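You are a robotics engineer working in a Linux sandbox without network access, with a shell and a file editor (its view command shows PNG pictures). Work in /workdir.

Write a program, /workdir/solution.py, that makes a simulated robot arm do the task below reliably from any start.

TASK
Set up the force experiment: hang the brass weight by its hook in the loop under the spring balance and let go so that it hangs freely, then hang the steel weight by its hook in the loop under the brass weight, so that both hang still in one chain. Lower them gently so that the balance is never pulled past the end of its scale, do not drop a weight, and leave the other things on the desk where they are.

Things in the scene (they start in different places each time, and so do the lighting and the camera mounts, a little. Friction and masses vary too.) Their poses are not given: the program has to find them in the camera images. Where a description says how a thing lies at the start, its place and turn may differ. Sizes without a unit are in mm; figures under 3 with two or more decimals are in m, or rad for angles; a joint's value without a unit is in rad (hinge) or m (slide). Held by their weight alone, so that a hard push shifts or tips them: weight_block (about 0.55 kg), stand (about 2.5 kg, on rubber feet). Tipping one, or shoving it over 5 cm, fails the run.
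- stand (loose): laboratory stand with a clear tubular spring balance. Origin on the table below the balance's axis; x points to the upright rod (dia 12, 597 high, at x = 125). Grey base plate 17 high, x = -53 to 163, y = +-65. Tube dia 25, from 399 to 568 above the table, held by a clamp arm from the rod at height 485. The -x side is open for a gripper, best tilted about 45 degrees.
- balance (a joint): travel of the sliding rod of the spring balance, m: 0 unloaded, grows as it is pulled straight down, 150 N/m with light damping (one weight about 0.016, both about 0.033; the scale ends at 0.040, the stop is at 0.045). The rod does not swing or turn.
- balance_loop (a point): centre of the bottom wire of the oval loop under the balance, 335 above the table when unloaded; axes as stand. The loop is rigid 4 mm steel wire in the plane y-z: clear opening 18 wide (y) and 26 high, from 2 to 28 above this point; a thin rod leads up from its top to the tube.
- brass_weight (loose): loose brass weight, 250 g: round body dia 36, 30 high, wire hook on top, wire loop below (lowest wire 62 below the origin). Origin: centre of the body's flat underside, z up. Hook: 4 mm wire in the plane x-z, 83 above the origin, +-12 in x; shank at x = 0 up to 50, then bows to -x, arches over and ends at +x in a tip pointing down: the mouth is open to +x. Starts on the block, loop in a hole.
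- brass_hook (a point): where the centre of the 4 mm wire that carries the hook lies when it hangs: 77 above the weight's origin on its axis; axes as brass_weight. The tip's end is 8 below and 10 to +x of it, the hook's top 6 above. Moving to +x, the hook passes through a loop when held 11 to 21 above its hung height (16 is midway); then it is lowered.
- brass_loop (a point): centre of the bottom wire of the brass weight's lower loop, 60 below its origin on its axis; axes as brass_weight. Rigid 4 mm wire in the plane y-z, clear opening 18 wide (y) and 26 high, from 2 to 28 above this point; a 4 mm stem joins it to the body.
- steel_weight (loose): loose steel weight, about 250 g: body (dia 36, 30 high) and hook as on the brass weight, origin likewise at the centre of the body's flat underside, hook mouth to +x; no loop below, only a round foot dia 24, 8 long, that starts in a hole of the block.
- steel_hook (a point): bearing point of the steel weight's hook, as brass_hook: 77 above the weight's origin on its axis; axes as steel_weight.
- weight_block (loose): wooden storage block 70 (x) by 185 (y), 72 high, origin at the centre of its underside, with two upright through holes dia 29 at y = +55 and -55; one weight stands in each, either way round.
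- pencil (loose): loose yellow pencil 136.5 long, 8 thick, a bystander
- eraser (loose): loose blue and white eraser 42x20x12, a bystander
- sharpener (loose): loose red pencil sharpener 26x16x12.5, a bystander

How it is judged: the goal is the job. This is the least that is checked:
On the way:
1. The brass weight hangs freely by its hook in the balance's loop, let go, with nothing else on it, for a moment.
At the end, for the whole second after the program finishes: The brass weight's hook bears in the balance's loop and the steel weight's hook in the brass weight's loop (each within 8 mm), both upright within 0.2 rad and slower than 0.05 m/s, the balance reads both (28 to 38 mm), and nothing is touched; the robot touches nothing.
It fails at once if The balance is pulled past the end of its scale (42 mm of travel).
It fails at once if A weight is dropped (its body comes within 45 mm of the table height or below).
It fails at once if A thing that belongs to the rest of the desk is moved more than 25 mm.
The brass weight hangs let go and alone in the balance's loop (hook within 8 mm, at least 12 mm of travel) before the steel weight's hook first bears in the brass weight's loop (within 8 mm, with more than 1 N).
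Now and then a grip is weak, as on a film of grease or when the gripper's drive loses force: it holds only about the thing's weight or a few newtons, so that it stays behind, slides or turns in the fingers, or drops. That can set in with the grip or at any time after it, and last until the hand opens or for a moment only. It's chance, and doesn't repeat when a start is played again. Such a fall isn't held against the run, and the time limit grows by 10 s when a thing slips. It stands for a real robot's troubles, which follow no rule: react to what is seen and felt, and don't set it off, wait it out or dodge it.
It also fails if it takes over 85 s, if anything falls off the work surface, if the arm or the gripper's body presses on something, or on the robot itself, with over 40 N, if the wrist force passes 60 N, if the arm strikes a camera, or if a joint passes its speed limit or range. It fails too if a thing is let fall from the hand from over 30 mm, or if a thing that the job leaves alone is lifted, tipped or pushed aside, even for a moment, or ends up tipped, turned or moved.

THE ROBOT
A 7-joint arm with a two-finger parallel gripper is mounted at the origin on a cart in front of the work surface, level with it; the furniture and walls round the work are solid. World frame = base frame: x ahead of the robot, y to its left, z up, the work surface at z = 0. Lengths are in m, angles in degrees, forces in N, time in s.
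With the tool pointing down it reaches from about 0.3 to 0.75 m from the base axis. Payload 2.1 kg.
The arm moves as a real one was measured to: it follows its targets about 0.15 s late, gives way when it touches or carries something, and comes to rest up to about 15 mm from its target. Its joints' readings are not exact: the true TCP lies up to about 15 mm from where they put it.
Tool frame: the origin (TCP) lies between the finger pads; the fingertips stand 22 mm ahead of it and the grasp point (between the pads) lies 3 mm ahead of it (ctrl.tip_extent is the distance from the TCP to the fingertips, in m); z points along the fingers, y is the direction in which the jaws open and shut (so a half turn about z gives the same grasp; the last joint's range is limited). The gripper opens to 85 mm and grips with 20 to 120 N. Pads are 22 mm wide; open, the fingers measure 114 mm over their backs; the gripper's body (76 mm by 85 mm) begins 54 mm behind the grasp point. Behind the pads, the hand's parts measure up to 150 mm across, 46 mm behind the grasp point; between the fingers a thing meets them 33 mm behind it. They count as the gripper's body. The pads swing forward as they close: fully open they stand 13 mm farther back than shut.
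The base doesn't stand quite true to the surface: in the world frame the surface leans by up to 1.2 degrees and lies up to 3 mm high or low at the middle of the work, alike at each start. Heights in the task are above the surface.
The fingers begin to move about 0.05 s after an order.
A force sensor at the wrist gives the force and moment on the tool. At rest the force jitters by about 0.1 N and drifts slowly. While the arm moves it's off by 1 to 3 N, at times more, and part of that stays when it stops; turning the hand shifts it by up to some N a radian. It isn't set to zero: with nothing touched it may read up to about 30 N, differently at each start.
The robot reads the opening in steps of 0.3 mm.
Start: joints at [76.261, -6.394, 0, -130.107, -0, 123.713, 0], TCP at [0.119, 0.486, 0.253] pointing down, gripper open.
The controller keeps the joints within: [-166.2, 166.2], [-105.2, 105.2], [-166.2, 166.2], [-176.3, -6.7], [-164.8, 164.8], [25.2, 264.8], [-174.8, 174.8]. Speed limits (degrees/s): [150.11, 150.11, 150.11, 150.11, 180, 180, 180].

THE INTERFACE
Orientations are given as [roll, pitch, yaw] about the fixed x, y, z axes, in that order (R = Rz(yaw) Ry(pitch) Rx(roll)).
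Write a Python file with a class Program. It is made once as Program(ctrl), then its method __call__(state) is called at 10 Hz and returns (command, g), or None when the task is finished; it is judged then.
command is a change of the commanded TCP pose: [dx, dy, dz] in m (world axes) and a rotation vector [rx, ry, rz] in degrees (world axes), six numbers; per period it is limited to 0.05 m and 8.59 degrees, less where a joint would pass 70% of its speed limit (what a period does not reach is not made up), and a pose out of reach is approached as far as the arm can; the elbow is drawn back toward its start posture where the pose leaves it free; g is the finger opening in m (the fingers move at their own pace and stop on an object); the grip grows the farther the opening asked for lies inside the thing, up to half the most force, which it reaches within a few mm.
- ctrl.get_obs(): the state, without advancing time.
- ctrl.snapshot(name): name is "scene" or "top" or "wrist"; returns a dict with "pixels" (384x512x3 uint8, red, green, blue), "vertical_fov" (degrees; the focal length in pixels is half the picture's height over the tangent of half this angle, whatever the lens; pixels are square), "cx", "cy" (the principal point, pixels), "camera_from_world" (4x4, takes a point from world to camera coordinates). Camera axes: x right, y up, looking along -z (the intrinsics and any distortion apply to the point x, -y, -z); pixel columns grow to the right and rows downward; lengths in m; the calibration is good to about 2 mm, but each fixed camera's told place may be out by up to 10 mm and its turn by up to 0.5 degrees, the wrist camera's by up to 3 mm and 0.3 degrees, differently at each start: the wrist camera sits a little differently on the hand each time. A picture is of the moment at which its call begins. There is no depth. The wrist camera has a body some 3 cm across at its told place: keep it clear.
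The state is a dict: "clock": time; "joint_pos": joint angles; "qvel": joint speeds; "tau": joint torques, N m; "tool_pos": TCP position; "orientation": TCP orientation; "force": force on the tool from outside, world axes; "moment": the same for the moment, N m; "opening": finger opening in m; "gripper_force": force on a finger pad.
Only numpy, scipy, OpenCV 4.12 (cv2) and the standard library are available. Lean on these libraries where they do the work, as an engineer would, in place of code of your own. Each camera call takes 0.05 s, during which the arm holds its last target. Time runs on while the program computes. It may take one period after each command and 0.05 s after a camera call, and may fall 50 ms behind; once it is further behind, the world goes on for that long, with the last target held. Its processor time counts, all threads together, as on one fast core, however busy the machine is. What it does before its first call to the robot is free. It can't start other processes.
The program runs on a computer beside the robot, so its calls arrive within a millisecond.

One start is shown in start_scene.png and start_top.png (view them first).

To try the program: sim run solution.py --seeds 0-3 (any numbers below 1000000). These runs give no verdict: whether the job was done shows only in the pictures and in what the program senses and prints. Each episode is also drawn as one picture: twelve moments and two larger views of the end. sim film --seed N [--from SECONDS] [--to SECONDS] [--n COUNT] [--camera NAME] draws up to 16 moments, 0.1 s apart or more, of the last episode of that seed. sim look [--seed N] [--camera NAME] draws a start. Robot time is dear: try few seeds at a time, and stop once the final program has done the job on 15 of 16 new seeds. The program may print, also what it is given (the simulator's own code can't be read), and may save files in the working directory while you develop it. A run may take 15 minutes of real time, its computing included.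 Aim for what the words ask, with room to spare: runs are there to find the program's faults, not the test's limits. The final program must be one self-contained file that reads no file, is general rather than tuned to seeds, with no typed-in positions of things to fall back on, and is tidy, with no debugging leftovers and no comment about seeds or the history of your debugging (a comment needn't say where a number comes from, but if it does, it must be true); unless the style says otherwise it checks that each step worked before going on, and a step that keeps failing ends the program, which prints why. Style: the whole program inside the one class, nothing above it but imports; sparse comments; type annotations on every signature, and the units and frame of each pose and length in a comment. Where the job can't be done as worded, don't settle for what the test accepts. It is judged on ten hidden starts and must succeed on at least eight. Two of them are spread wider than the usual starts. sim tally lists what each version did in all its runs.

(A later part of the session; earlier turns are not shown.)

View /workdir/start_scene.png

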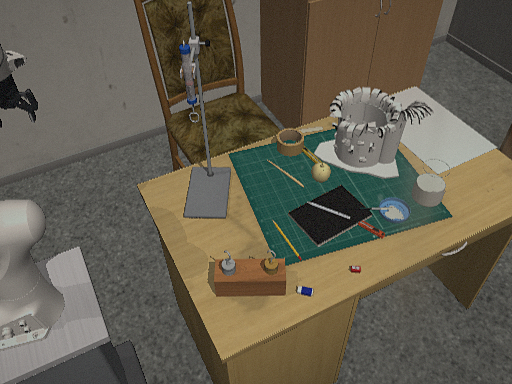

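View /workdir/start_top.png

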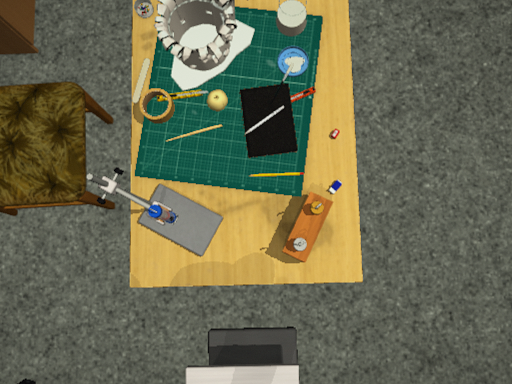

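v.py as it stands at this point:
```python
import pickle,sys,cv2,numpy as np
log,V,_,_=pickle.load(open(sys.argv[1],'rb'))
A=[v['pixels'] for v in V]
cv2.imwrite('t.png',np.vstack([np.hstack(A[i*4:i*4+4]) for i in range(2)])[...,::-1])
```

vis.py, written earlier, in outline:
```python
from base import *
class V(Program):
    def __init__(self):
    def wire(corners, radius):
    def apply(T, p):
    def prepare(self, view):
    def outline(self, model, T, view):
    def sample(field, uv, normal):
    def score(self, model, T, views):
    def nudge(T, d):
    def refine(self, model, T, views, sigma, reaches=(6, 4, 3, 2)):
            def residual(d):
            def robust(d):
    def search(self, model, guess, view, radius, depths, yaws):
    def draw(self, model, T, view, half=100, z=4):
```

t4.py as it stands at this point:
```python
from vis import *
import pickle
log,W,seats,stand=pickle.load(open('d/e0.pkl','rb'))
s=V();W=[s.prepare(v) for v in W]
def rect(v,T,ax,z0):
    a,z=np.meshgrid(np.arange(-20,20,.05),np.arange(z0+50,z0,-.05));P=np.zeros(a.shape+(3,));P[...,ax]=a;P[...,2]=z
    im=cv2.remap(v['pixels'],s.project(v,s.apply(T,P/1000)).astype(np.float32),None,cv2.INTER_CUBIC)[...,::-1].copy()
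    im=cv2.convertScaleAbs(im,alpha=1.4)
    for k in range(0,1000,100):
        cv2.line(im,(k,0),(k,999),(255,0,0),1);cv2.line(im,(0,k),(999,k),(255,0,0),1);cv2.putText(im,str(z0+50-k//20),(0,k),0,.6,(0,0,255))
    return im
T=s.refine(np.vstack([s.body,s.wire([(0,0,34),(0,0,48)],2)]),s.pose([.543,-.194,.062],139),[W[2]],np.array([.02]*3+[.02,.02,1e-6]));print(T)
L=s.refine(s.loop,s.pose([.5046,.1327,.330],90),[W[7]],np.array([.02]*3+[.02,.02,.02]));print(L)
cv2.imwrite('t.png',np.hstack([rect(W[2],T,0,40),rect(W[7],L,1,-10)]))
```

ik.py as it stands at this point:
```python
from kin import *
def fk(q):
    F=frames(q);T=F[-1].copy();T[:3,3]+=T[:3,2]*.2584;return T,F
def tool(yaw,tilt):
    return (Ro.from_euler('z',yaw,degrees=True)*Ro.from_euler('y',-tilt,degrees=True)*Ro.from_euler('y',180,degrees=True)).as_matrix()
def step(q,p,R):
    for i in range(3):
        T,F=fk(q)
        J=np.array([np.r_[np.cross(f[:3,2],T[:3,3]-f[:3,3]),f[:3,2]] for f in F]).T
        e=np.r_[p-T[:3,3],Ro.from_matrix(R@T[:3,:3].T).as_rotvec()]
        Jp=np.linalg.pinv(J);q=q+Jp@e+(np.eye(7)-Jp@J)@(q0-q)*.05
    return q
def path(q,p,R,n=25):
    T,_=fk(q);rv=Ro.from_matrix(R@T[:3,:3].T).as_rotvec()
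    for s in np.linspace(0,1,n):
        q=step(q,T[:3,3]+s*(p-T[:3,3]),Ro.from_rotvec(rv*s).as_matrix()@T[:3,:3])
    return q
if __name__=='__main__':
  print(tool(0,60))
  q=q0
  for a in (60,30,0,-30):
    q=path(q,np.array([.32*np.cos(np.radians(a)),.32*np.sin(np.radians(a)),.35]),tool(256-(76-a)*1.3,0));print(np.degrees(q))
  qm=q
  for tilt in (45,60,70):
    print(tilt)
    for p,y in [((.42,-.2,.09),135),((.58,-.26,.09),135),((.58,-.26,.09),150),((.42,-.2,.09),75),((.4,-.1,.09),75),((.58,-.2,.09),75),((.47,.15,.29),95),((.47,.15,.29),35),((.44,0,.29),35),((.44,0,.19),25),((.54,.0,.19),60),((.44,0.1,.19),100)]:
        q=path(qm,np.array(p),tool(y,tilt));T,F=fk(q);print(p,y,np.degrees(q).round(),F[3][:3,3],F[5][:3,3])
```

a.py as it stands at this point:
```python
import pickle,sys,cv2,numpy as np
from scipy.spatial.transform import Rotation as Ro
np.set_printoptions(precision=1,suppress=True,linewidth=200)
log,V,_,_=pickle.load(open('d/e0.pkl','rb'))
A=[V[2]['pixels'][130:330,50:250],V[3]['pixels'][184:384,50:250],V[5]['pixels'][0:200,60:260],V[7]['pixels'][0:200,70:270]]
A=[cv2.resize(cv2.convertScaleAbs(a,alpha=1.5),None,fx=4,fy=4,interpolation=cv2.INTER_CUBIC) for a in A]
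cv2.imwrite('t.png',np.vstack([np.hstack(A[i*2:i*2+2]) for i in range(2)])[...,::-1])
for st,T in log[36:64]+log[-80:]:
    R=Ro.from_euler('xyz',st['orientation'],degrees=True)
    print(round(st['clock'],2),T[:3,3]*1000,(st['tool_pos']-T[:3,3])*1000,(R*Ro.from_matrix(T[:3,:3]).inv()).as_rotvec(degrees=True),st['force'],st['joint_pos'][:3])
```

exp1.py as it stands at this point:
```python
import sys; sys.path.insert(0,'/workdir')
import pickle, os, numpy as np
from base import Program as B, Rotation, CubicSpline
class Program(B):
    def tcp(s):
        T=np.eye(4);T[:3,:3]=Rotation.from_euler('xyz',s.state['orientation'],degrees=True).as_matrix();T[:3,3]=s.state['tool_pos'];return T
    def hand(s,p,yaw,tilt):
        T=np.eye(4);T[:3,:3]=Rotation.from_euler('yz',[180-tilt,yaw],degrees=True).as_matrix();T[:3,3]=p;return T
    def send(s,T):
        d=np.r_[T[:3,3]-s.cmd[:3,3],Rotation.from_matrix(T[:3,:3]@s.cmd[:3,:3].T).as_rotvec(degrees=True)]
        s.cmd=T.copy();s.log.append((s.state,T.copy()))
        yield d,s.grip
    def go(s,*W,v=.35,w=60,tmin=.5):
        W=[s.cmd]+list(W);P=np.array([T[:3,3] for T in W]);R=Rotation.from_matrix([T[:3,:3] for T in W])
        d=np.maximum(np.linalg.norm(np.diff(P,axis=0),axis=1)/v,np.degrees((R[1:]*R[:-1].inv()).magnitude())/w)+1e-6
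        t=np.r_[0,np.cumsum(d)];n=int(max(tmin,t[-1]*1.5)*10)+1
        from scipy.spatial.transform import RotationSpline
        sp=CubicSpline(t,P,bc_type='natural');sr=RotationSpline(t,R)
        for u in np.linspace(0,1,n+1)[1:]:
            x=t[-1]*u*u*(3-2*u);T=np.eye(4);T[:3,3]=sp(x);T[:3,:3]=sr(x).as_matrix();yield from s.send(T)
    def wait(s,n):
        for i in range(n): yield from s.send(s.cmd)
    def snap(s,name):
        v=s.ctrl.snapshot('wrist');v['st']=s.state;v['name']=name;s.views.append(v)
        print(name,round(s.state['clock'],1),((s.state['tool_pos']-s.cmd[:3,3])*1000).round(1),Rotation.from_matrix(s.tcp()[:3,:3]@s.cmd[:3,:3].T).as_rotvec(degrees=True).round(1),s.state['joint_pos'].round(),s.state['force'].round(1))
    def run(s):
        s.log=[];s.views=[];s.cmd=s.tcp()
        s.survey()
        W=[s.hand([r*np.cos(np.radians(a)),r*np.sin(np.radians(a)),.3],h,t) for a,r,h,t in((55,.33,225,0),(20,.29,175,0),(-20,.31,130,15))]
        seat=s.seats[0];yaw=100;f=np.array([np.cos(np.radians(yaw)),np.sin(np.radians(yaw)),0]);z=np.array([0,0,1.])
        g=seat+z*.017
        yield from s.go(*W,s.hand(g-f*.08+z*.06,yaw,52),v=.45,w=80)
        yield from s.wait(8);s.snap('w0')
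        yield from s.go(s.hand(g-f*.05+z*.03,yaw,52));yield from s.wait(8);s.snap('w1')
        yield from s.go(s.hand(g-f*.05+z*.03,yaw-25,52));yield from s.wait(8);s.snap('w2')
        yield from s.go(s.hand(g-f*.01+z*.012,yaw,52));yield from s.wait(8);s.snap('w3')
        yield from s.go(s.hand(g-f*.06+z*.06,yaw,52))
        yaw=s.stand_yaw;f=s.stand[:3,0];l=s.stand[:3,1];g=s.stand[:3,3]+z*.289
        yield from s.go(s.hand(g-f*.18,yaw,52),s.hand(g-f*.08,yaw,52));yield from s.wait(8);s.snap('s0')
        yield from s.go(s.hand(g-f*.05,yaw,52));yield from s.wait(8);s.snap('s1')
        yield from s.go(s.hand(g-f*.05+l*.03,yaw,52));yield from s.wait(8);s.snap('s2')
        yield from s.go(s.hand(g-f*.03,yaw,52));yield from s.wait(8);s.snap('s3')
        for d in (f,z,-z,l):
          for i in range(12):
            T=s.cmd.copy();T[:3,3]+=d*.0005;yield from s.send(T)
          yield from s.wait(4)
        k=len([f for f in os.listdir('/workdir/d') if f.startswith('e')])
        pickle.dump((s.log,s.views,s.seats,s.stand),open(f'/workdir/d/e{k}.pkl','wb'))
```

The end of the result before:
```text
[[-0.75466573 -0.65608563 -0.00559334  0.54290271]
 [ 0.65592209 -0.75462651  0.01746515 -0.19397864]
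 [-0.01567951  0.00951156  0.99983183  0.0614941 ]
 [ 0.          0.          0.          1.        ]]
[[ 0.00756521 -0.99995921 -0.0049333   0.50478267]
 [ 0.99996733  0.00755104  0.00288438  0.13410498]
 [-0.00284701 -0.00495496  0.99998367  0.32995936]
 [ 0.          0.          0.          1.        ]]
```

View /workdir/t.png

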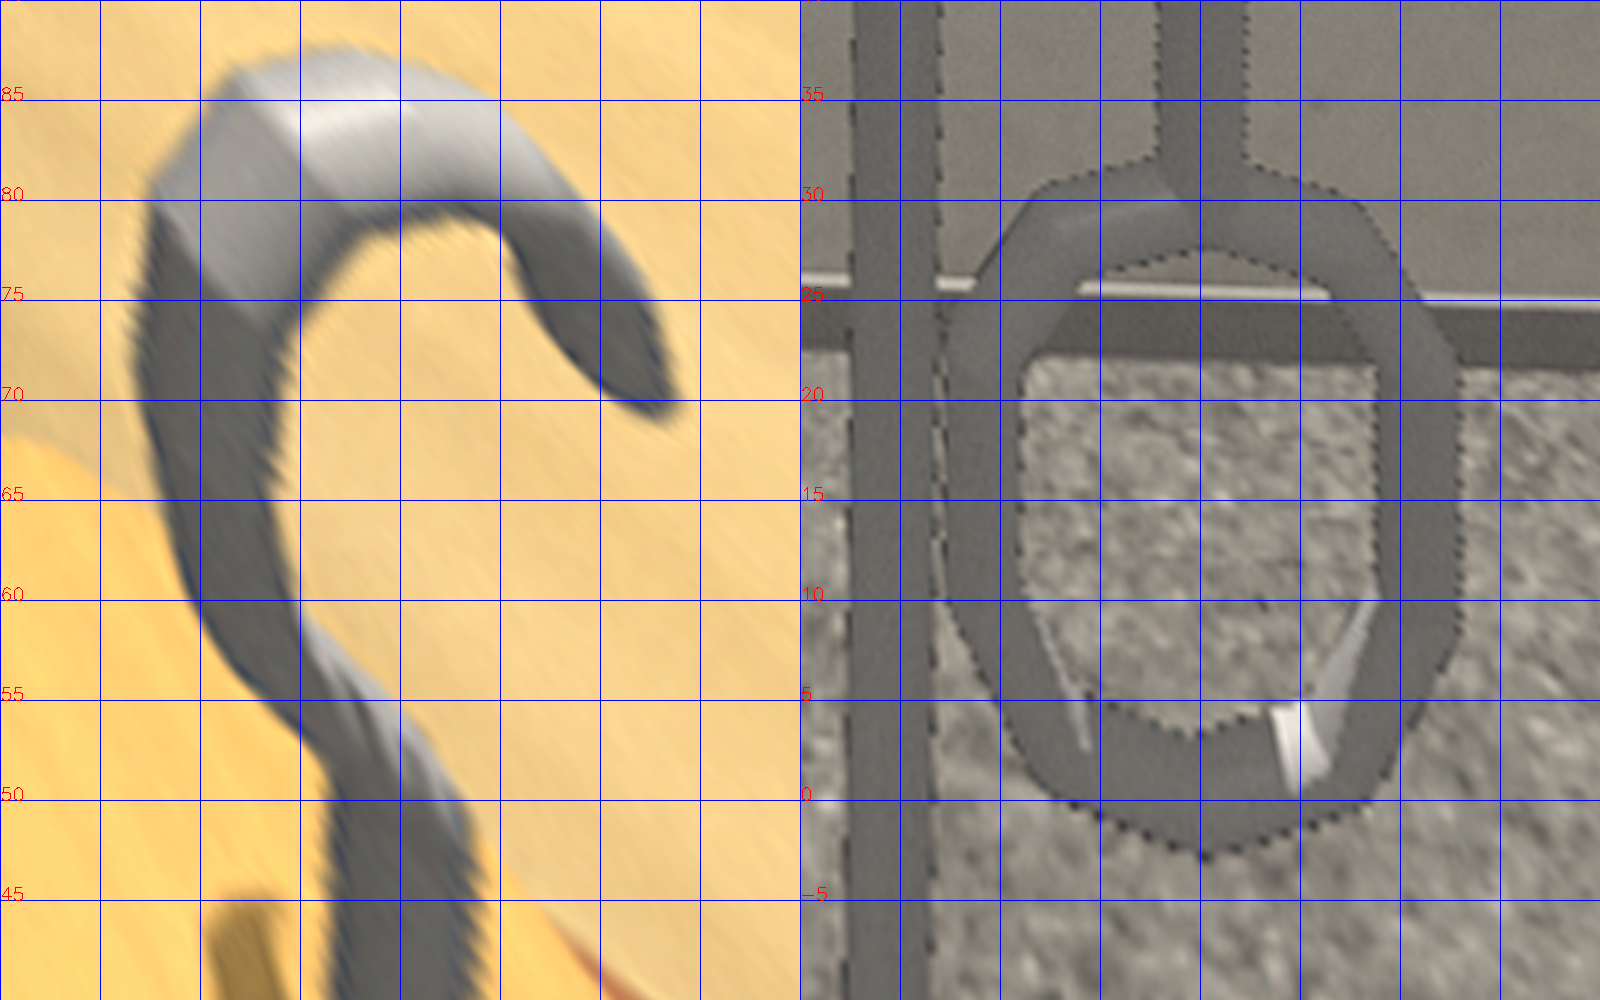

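```bash
cd /workdir; python3 - <<'E'
s=open('exp1.py').read()
a=s.index("        seat=s.seats[0]");b=s.index("        k=len(")
s=s[:a]+'''        z=np.array([0,0,1.]);F=lambda y:np.array([np.cos(np.radians(y)),np.sin(np.radians(y)),0])
        g=np.array([.5435,-.196,.063+.02])
        yield from s.go(*W,s.hand(g-F(90)*.05+z*.04,90,52),v=.45,w=80)
        yield from s.wait(6);s.snap('w0')
        for y,t,b,u in ((50,60,.06,.01),(45,72,.05,0.01),(70,60,.03,.01)):
            yield from s.go(s.hand(g-F(y)*b+z*u+F(y+90)*.02,y,t));yield from s.wait(6);s.snap('w')
        g=s.seats[1]+g-s.seats[0]
        yield from s.go(s.hand(g-F(60)*.06+z*.07,60,60))
        for y,t,b,u in ((90,52,.05,.04),(50,60,.06,.01),(45,72,.05,0.01),(70,60,.03,.01)):
            yield from s.go(s.hand(g-F(y)*b+z*u+F(y+90)*.02,y,t));yield from s.wait(6);s.snap('w')
'''+s[b:]
open('exp2.py','w').write(s)
E
sim run exp2.py --seeds 0 | tail -12; python3 v.py d/e1.pkl
```

View /workdir/t.png

```text
      cand (0.04261080175638199, array([ 0.57962791, -0.18595349,  0.565     ]), array([ 0.56762791, -0.20595349,  0.017     ]), np.int64(169))
      cand (0.6837477684020996, array([ 0.82065753, -0.1316274 ,  0.565     ]), array([ 0.80465753, -0.1036274 ,  0.017     ]), np.int64(5))
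    w0 4.8 [ 0.2  0.3 -4. ] [-0.4 -1.1  0.4] [-32.  45. -10. -83.  43.  86.  34.] [  2.1   1.6 -10. ]
    w 6.5 [ 0.3 -0.3 -2.9] [0.5 0.5 1.1] [ -51.   28.    5. -123.   66.  114.   34.] [ 1.4  2.  -9.8]
    w 7.8 [-0.5 -2.3 -3.4] [-0.8  1.7  0.1] [ -60.   31.   13. -125.   74.  112.   28.] [  2.4   2.1 -10.9]
    w 9.1 [ 1.1 -1.4 -4. ] [-1.9 -0.9 -0.6] [ -56.   36.   15. -109.   48.  109.   37.] [ 1.9  1.8 -9.6]
    w 11.2 [ 3.5  0.  -3. ] [-1.2 -0.  -1.6] [ -60.   28.   15. -112.   28.  100.   33.] [ 2.3  1.9 -9.9]
    w 12.9 [-0.2  0.3 -1.7] [1.1 0.5 1.1] [ -69.   20.   13. -137.   59.  114.   28.] [ 1.6  2.4 -9.9]
    w 14.2 [-3.5  0.5 -6.3] [-1.   2.   0.5] [ -72.   24.   14. -139.   67.  110.   21.] [ 1.7  2.6 -9.9]
    w 15.5 [ 2.1 -0.6 -3.7] [-1.9 -0.7 -0.7] [ -66.   26.   17. -126.   45.  109.   29.] [ 1.9  1.8 -9.8]
seed 0 drawn, picture: /workdir/pics/film_14_0.png
1 run
```

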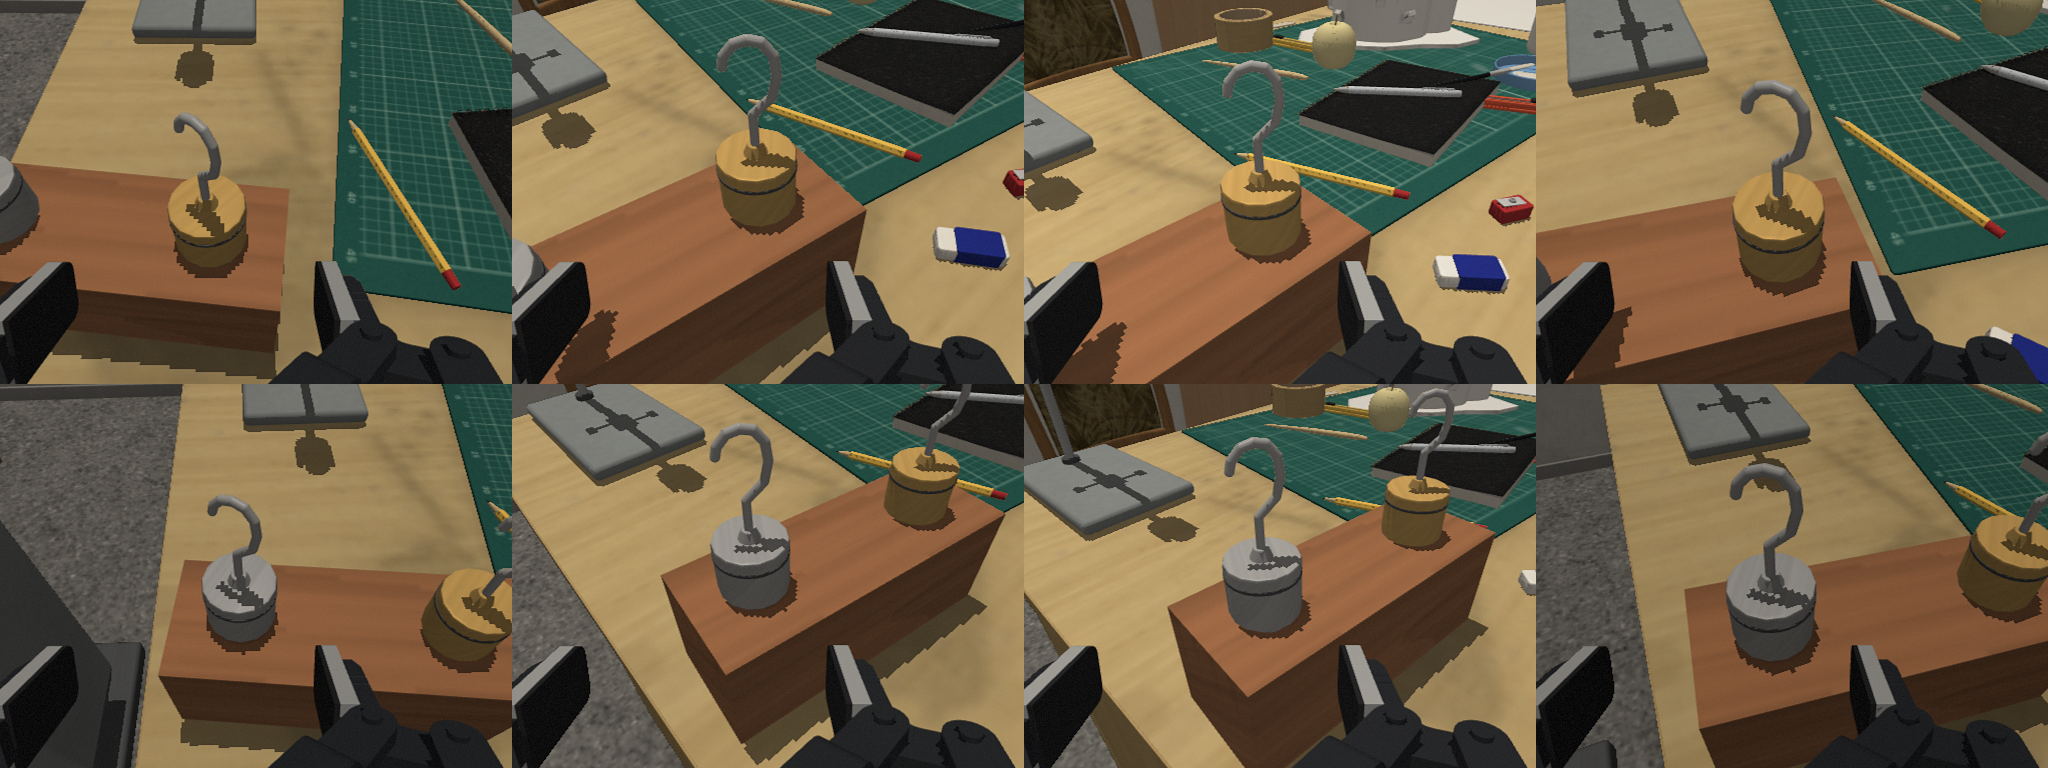

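```bash
cd /workdir; cat > t4.py <<'E'
from vis import *
import pickle
np.set_printoptions(precision=2,suppress=True,linewidth=200)
log,W,seats,stand=pickle.load(open('d/e1.pkl','rb'))
s=V();W=[s.prepare(v) for v in W]
def rect(v,T,ax,z0):
    a,z=np.meshgrid(np.arange(-25,25,.08),np.arange(z0+90,z0,-.08));P=np.zeros(a.shape+(3,));P[...,ax]=a;P[...,2]=z
    im=cv2.remap(v['pixels'],s.project(v,s.apply(T,P/1000)).astype(np.float32),None,cv2.INTER_CUBIC)[...,::-1].copy()
    im=cv2.convertScaleAbs(im,alpha=1.4)
    for k in np.arange(0,1125,62.5):
        K=int(k);cv2.line(im,(K,0),(K,1125),(255,0,0),1);cv2.line(im,(0,K),(999,K),(255,0,0),1);cv2.putText(im,str(z0+90-k/12.5),(0,K),0,.6,(0,0,255))
    return im
out=[]
for i,v in enumerate(W):
    c=s.search(s.body,s.pose(seats[i//4]-[.01,.015,.01]),v,.025,np.arange(-.024,.025,.008),[0])
    T=s.refine(np.vstack([s.body,s.wire([(0,0,34),(0,0,48)],2)]),s.nudge(c[0][1],[0,0,0,0,0,np.radians(137)]),[v],np.array([.02]*3+[.02,.02,1e-6]));print(T[:3,3]*1000,np.degrees(T[:2,2]))
    if i in (2,5,6): out.append(rect(v,T,0,0))
cv2.imwrite('t.png',np.hstack(out))
E
python3 t4.py
```

View /workdir/t.png

```text
[ 542.7  -194.13   62.61] [-0.2   1.06]
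[ 545.14 -187.94   62.88] [-0.58  0.82]
[ 545.4  -186.3    63.15] [-0.68  0.62]
[ 544.16 -190.63   62.03] [-0.27  0.91]
[ 432.83 -177.45   59.81] [-0.08  0.8 ]
[ 434.87 -171.18   61.11] [-0.63  0.65]
[ 435.13 -170.     61.72] [-0.52  0.72]
[ 434.08 -174.26   60.93] [-0.4   0.79]
```

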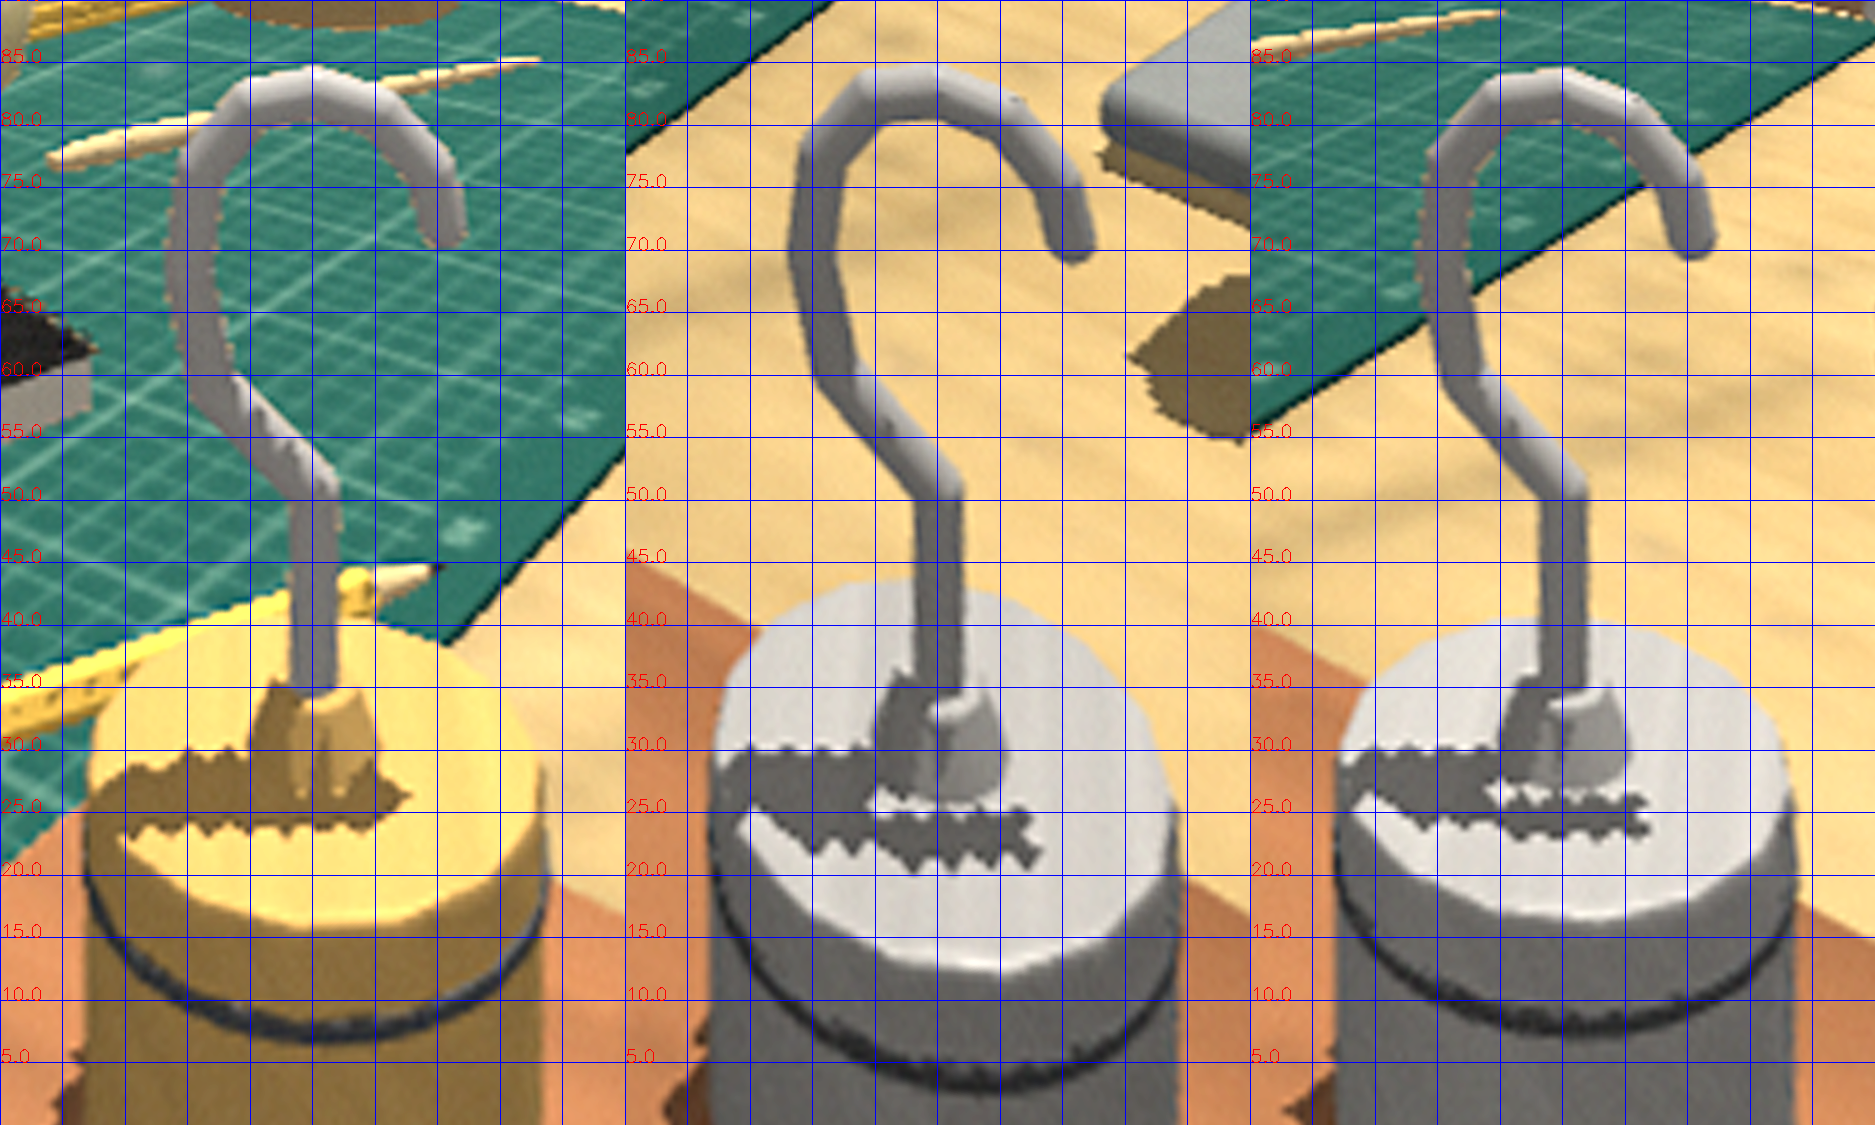

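```bash
cd /workdir; cat > t3.py <<'E'
from vis import *
import pickle,time
cv2.setNumThreads(1)
np.set_printoptions(precision=2,suppress=True,linewidth=200)
s=V()
log,W,seats,stand=pickle.load(open('d/e0.pkl','rb'));W=[s.prepare(v) for v in W]
log,X,seats,stand=pickle.load(open('d/e1.pkl','rb'));X=[s.prepare(v) for v in X]
out=[]
def fitshape(make,p,Ts,views,sig):
    for it in range(5):
      Ts=[s.refine(make(p),T,[v],sig) for T,v in zip(Ts,views)]
      def cost(p,re=False):
            m=make(p);c=0
            for T,v in zip(Ts,views):
                if re: T=s.refine(m,T,[v],sig,(2,))
                _,uv,n=s.outline(m,T,v);c-=np.sqrt(np.maximum(0,s.sample(v['edges'],uv[:,None],n))).mean()
            return c
      b=cost(p,1)
      for i in range(len(p)):
        for d in (1,-1):
          while True:
            q=p.copy();q[i]+=d*(.4 if it<2 else .15);c=cost(q,1)
            if c<b: b=c;p=q
            else: break
      print(p,b)
    for T,v in zip(Ts,views): print(T[:3,3]*1000,np.degrees(T[:2,2]),yaw(T),s.score(make(p),T,[v]));out.append(s.draw(make(p),T,v,80,3))
rim=lambda r,z:s.wire([(r*np.cos(a),r*np.sin(a),z) for a in np.radians(range(0,361,10))],0)
arch=[(-10*np.cos(a),0,71+10*np.sin(a)) for a in np.radians(range(30,181,30))]
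def w(p): return np.vstack([s.wire([(0,0,36),(0,0,50),(p[0],0,p[1]),(p[2],0,p[3])]+arch,2),rim(p[4],p[5]),rim(p[6],0),s.wire([(0,0,1),(0,0,29)],p[6])])
P=[[542.7,-194.13,62.61],[545.14,-187.94,62.88],[545.4,-186.3,63.15],[544.16,-190.63,62.03],[432.83,-177.45,59.81],[434.87,-171.18,61.11],[435.13,-170.,61.72],[434.08,-174.26,60.93]]
fitshape(w,np.array([-8,59,-10,69,17.5,30,17.8]),[s.pose(np.array(p)/1000+[0,0,.001],137) for p in P]+[s.pose([.5435,-.196,.063],137)]*4,X+W[:4],np.array([.02]*3+[.02,.02,.3]))
def loop(p):
    h=[(0,0,0),(0,p[0],p[1]),(0,11,p[2]),(0,11,30-p[2]),(0,p[0],30-p[1]),(0,0,30)]
    return np.vstack([s.wire(h,2),s.wire([(0,-y,z) for _,y,z in h],2),s.wire([(0,0,32),(0,0,56)],p[3])])
fitshape(loop,np.array([7.5,2.5,9,2.1]),[s.pose([.5046,.1337,.330],90)]*4,W[4:],np.array([.02]*3+[.02,.02,.1]))
cv2.imwrite('t.png',np.vstack([np.hstack(out[i:i+4]) for i in (0,4,8,12)]))
E
OMP_NUM_THREADS=1 python3 t3.py
```

View /workdir/t.png

```text
[ -8.4  58.6 -10.   68.6  17.5  29.2  17.8] -3.933675636676953
[ -8.4  58.6 -10.   68.6  17.5  28.8  17.8] -3.9467155392206235
[-8.4  58.6  -9.85 68.75 17.5  28.95 17.95] -3.953022962565636
[-8.4  58.6  -9.85 68.6  17.5  28.95 17.95] -3.9544929261463078
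[-8.4  58.6  -9.85 68.6  17.5  28.95 17.95] -3.955087488416491
[ 542.97 -195.62   66.16] [-0.03  1.01] 138.49567683430257 0.7754250584159698
[ 543.98 -189.5    65.76] [-0.7   0.54] 138.99314867295675 0.7173489423959676
[ 544.23 -187.74   65.46] [-0.94  0.45] 139.39500968154007 0.7056879968082392
[ 543.69 -192.16   65.15] [-0.36  0.78] 136.83096254931175 0.7707432156846464
[ 432.89 -179.02   63.43] [-0.06  0.79] 150.372792483925 0.8265235784338539
[ 433.7  -172.75   63.9 ] [-0.61  0.38] 148.82726945928704 0.8177833098775855
[ 434.06 -171.14   63.9 ] [-0.7   0.31] 149.7868216717949 0.7617699290009852
[ 433.58 -175.59   63.86] [-0.35  0.48] 150.4615485206118 0.8138565890000846
[ 542.99 -196.87   64.68] [0.02 1.45] 137.56925809284795 0.7342326021053414
[ 544.02 -196.79   65.28] [0.06 1.32] 137.56701273667005 0.7722243715141202
[ 543.25 -195.45   64.93] [-0.15  1.19] 138.07687556678886 0.7610296718729735
[ 545.36 -197.02   66.16] [-0.09  1.41] 137.7032846610492 0.8379319735254501
[7.1 2.1 9.4 1.7] -0.7292125477460283
[7.1 2.5 9.  1.7] -0.7345879174770646
[7.1  2.5  9.15 1.7 ] -0.7394368287327382
[7.1  2.5  9.15 1.7 ] -0.7396918207140508
[7.1  2.5  9.15 1.7 ] -0.7399515237487759
[502.53 136.72 325.5 ] [-0.02  0.18] 90.91218114873091 0.5971875197157226
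[504.28 134.05 328.93] [-0.7   1.39] 90.10809329125688 0.5967658806744655
[503.92 135.14 328.76] [-0.88  2.27] 91.51547013207758 0.5036102360157628
[504.71 134.73 329.37] [-1.    1.69] 90.79423795026212 0.5548970844784815
```

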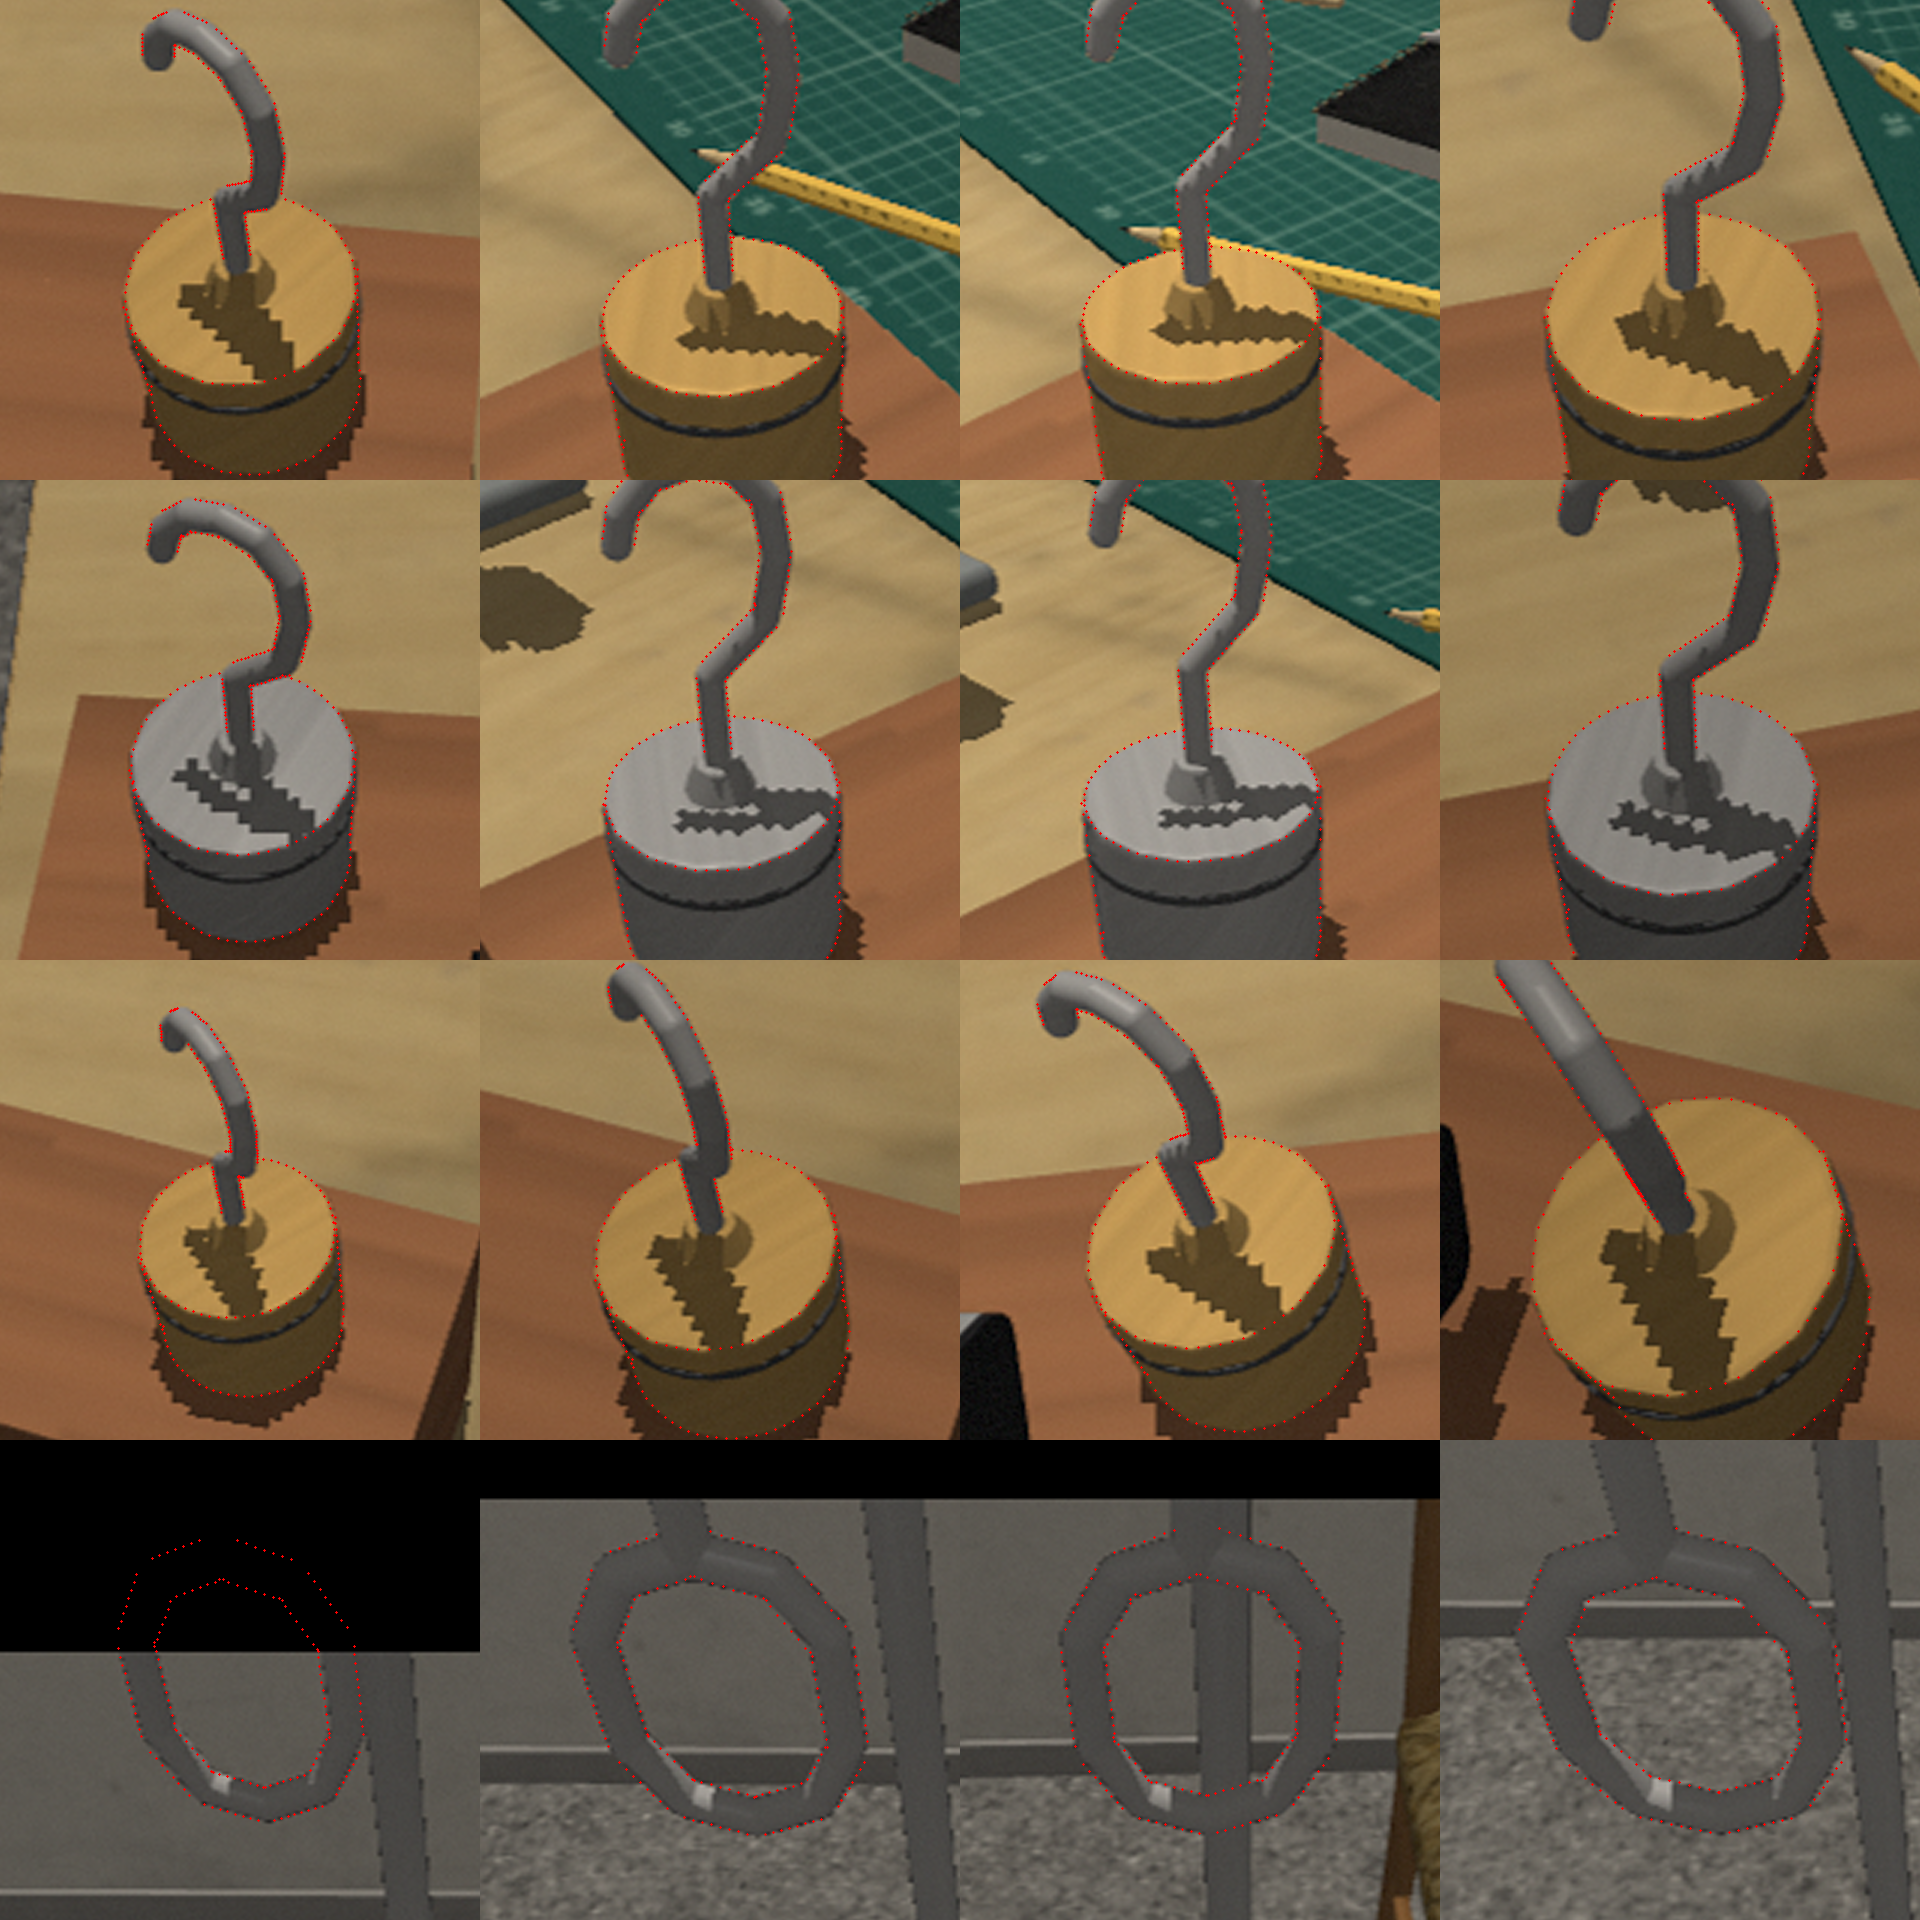

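```bash
cd /workdir; cat > a.py <<'E'
from ik import *
def ik(p,R,q):
    for i in range(30):
        T,F=fk(q)
        J=np.array([np.r_[np.cross(f[:3,2],T[:3,3]-f[:3,3]),f[:3,2]] for f in F]).T;J[:,2]=0
        e=np.r_[p-T[:3,3],Ro.from_matrix(R@T[:3,:3].T).as_rotvec()]
        d=J.T@np.linalg.solve(J@J.T+1e-4*np.eye(6),e);q=q+d*min(1,.4/abs(d).max())
    return q,np.linalg.norm(e)
qs=np.radians([-20,10,0,-120,45,100,45])
for p in [(.61,-.26,.1),(.56,-.19,.1),(.59,-.23,.1),(.64,-.28,.1),(.45,-.07,.1),(.45,-.18,.1)]:
    print(p)
    for h in (45,60,75,90,105,120,135,150):
        q,e=ik(np.array(p),tool(h,50),qs);print('  ',h,np.degrees(q).round() if e<1e-3 else None)
for p in [(.48,.1,.29),(.48,.0,.16),(.45,.13,.16),(.57,.1,.29),(.44,0,.16)]:
    print(p)
    for h in (-15,0,15,30,45,60):
      o=[]
      for b in (0,.07):
        q,e=ik(np.array(p)-b*np.array([np.cos(np.radians(h)),np.sin(np.radians(h)),0]),tool(h,50),qs);o.append(np.degrees(q).round() if e<1e-3 else None)
      print('  ',h,*o)
E
python3 a.py
```

```text
(0.61, -0.26, 0.1)
   45 [ -36.   34.    0. -106.   67.  125.   51.]
   60 [-38.  40.   0. -95.  55. 112.  49.]
   75 [-38.  48.   0. -80.  46.  99.  47.]
   90 [-37.  59.   0. -60.  38.  84.  44.]
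   105 None
   120 None
   135 None
   150 None
(0.56, -0.19, 0.1)
   45 [ -32.   23.    0. -123.   74.  129.   44.]
   60 [ -35.   29.    0. -114.   60.  118.   43.]
   75 [ -35.   35.    0. -103.   49.  107.   41.]
   90 [-34.  41.   0. -91.  40.  96.  38.]
   105 [-32.  49.   0. -77.  31.  85.  34.]
   120 [-29.  57.   0. -61.  24.  74.  28.]
   135 [-26.  68.   0. -41.  16.  62.  20.]
   150 None
(0.59, -0.23, 0.1)
   45 [ -35.   29.    0. -114.   70.  127.   48.]
   60 [ -36.   35.    0. -103.   57.  115.   47.]
   75 [-37.  42.   0. -91.  47. 103.  45.]
   90 [-36.  50.   0. -75.  38.  90.  41.]
   105 [-34.  61.   0. -55.  31.  76.  37.]
   120 None
   135 None
   150 None
(0.64, -0.28, 0.1)
   45 [-36.  39.   0. -98.  65. 123.  54.]
   60 [-38.  46.   0. -85.  54. 110.  53.]
   75 [-38.  56.   0. -66.  45.  95.  51.]
   90 None
   105 None
   120 None
   135 None
   150 None
(0.45, -0.07, 0.1)
   45 [ -25.    5.    0. -151.   88.  134.   32.]
   60 [ -28.   10.    0. -144.   71.  126.   33.]
   75 [ -29.   15.    0. -136.   57.  118.   32.]
   90 [ -28.   20.    0. -128.   46.  110.   30.]
   105 [ -26.   25.    0. -119.   36.  102.   27.]
   120 [ -23.   29.    0. -110.   27.   95.   23.]
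   135 [ -20.   33.    0. -103.   19.   89.   17.]
   150 [-15.  36.   0. -98.  11.  85.  11.]
(0.45, -0.18, 0.1)
   45 [ -39.   12.    0. -140.   73.  127.   35.]
   60 [ -41.   17.    0. -132.   59.  119.   35.]
   75 [ -41.   22.    0. -123.   47.  110.   33.]
   90 [ -39.   28.    0. -114.   37.  102.   30.]
   105 [ -36.   33.    0. -105.   29.   94.   25.]
   120 [-33.  37.   0. -97.  21.  87.  19.]
   135 [-29.  40.   0. -90.  13.  82.  12.]
   150 [-24.  42.   0. -87.   4.  79.   5.]
(0.48, 0.1, 0.29)
   -15 [  40.   -6.    0. -145.   98.  219.  122.] [  22.  -39.    0. -166.  287.  151.  -83.]
   0 [  35.  -16.    0. -156.   81.  206.  124.] [  44.  -26.    0. -164.   92.  212.  119.]
   15 [  20.  -19.    0. -144.  141.  187.   42.] [  31.  -37.    0. -169.   86.  192.  104.]
   30 [  16.  -25.    0. -156.   90.  170.   82.] [  11.  -41.    0. -169.   76.  165.   92.]
   45 [   6.  -25.    0. -155.   77.  150.   77.] [  -5.  -35.    0. -163.   70.  142.   77.]
   60 [  -2.  -20.    0. -149.   68.  133.   70.] [ -14.  -25.    0. -153.   63.  124.   66.]
(0.48, 0.0, 0.16)
   -15 [  -0.   -7.    0. -153.  218.  161.  -27.] [   3.  -19.    0. -165.  224.  160.  -30.]
   0 [   0.   -6.    0. -151.  180.  166.    0.] [   0.  -18.    0. -163.  180.  165.    0.]
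   15 [   0.   -7.    0. -153.  142.  161.   27.] [  -3.  -19.    0. -165.  136.  160.   30.]
   30 [  -5.   -7.    0. -155.  113.  152.   40.] [ -14.  -16.    0. -165.  104.  147.   42.]
   45 [ -12.   -5.    0. -152.   91.  140.   44.] [ -23.  -10.    0. -158.   82.  134.   43.]
   60 [ -17.    0.    0. -146.   74.  129.   44.] [ -28.   -1.    0. -148.   67.  124.   42.]
(0.45, 0.13, 0.16)
   -15 [  22.   -9.    0. -157.  249.  151.  -41.] [  31.  -18.    0. -166.  259.  146.  -42.]
   0 [  16.   -9.    0. -155.  221.  161.  -28.] [  20.  -21.    0. -167.  227.  159.  -32.]
   15 [  16.   -8.    0. -153.  183.  166.   -2.] [  16.  -21.    0. -165.  183.  166.   -3.]
   30 [  16.   -9.    0. -155.  144.  162.   25.] [  13.  -21.    0. -167.  139.  161.   29.]
   45 [  11.   -9.    0. -157.  115.  152.   40.] [   3.  -19.    0. -167.  105.  148.   42.]
   60 [   4.   -7.    0. -155.   92.  141.   44.] [  -7.  -12.    0. -160.   83.  135.   43.]
(0.57, 0.1, 0.29)
   -15 [  32.    6.    0. -129.   99.  215.  113.] [  40.   -2.    0. -139.   99.  219.  120.]
   0 [  27.   -3.    0. -141.   76.  201.  123.] [  33.  -13.    0. -153.   79.  205.  125.]
   15 [  19.   -6.    0. -135.  115.  184.   68.] [  20.  -18.    0. -146.  121.  184.   62.]
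   30 [  13.   -9.    0. -141.   89.  167.   80.] [   9.  -21.    0. -152.   86.  164.   80.]
   45 [   5.   -9.    0. -139.   77.  149.   76.] [  -3.  -17.    0. -147.   74.  144.   74.]
   60 [  -2.   -4.    0. -133.   68.  133.   71.] [ -11.   -9.    0. -138.   65.  127.   67.]
(0.44, 0, 0.16)
   -15 [   0.  -14.    0. -160.  218.  161.  -26.] [   3.  -27.    0. -172.  226.  161.  -32.]
   0 [   0.  -13.    0. -158.  180.  165.    0.] [   0.  -26.    0. -170.  180.  167.   -0.]
   15 [  -0.  -14.    0. -160.  142.  161.   26.] [  -3.  -27.    0. -172.  134.  161.   32.]
   30 [  -6.  -14.    0. -162.  112.  151.   40.] [ -16.  -24.    0. -172.  101.  146.   43.]
   45 [ -13.  -11.    0. -159.   90.  139.   43.] [ -26.  -16.    0. -164.   80.  133.   42.]
   60 [ -19.   -5.    0. -153.   74.  128.   42.] [ -31.   -6.    0. -153.   65.  122.   40.]
```

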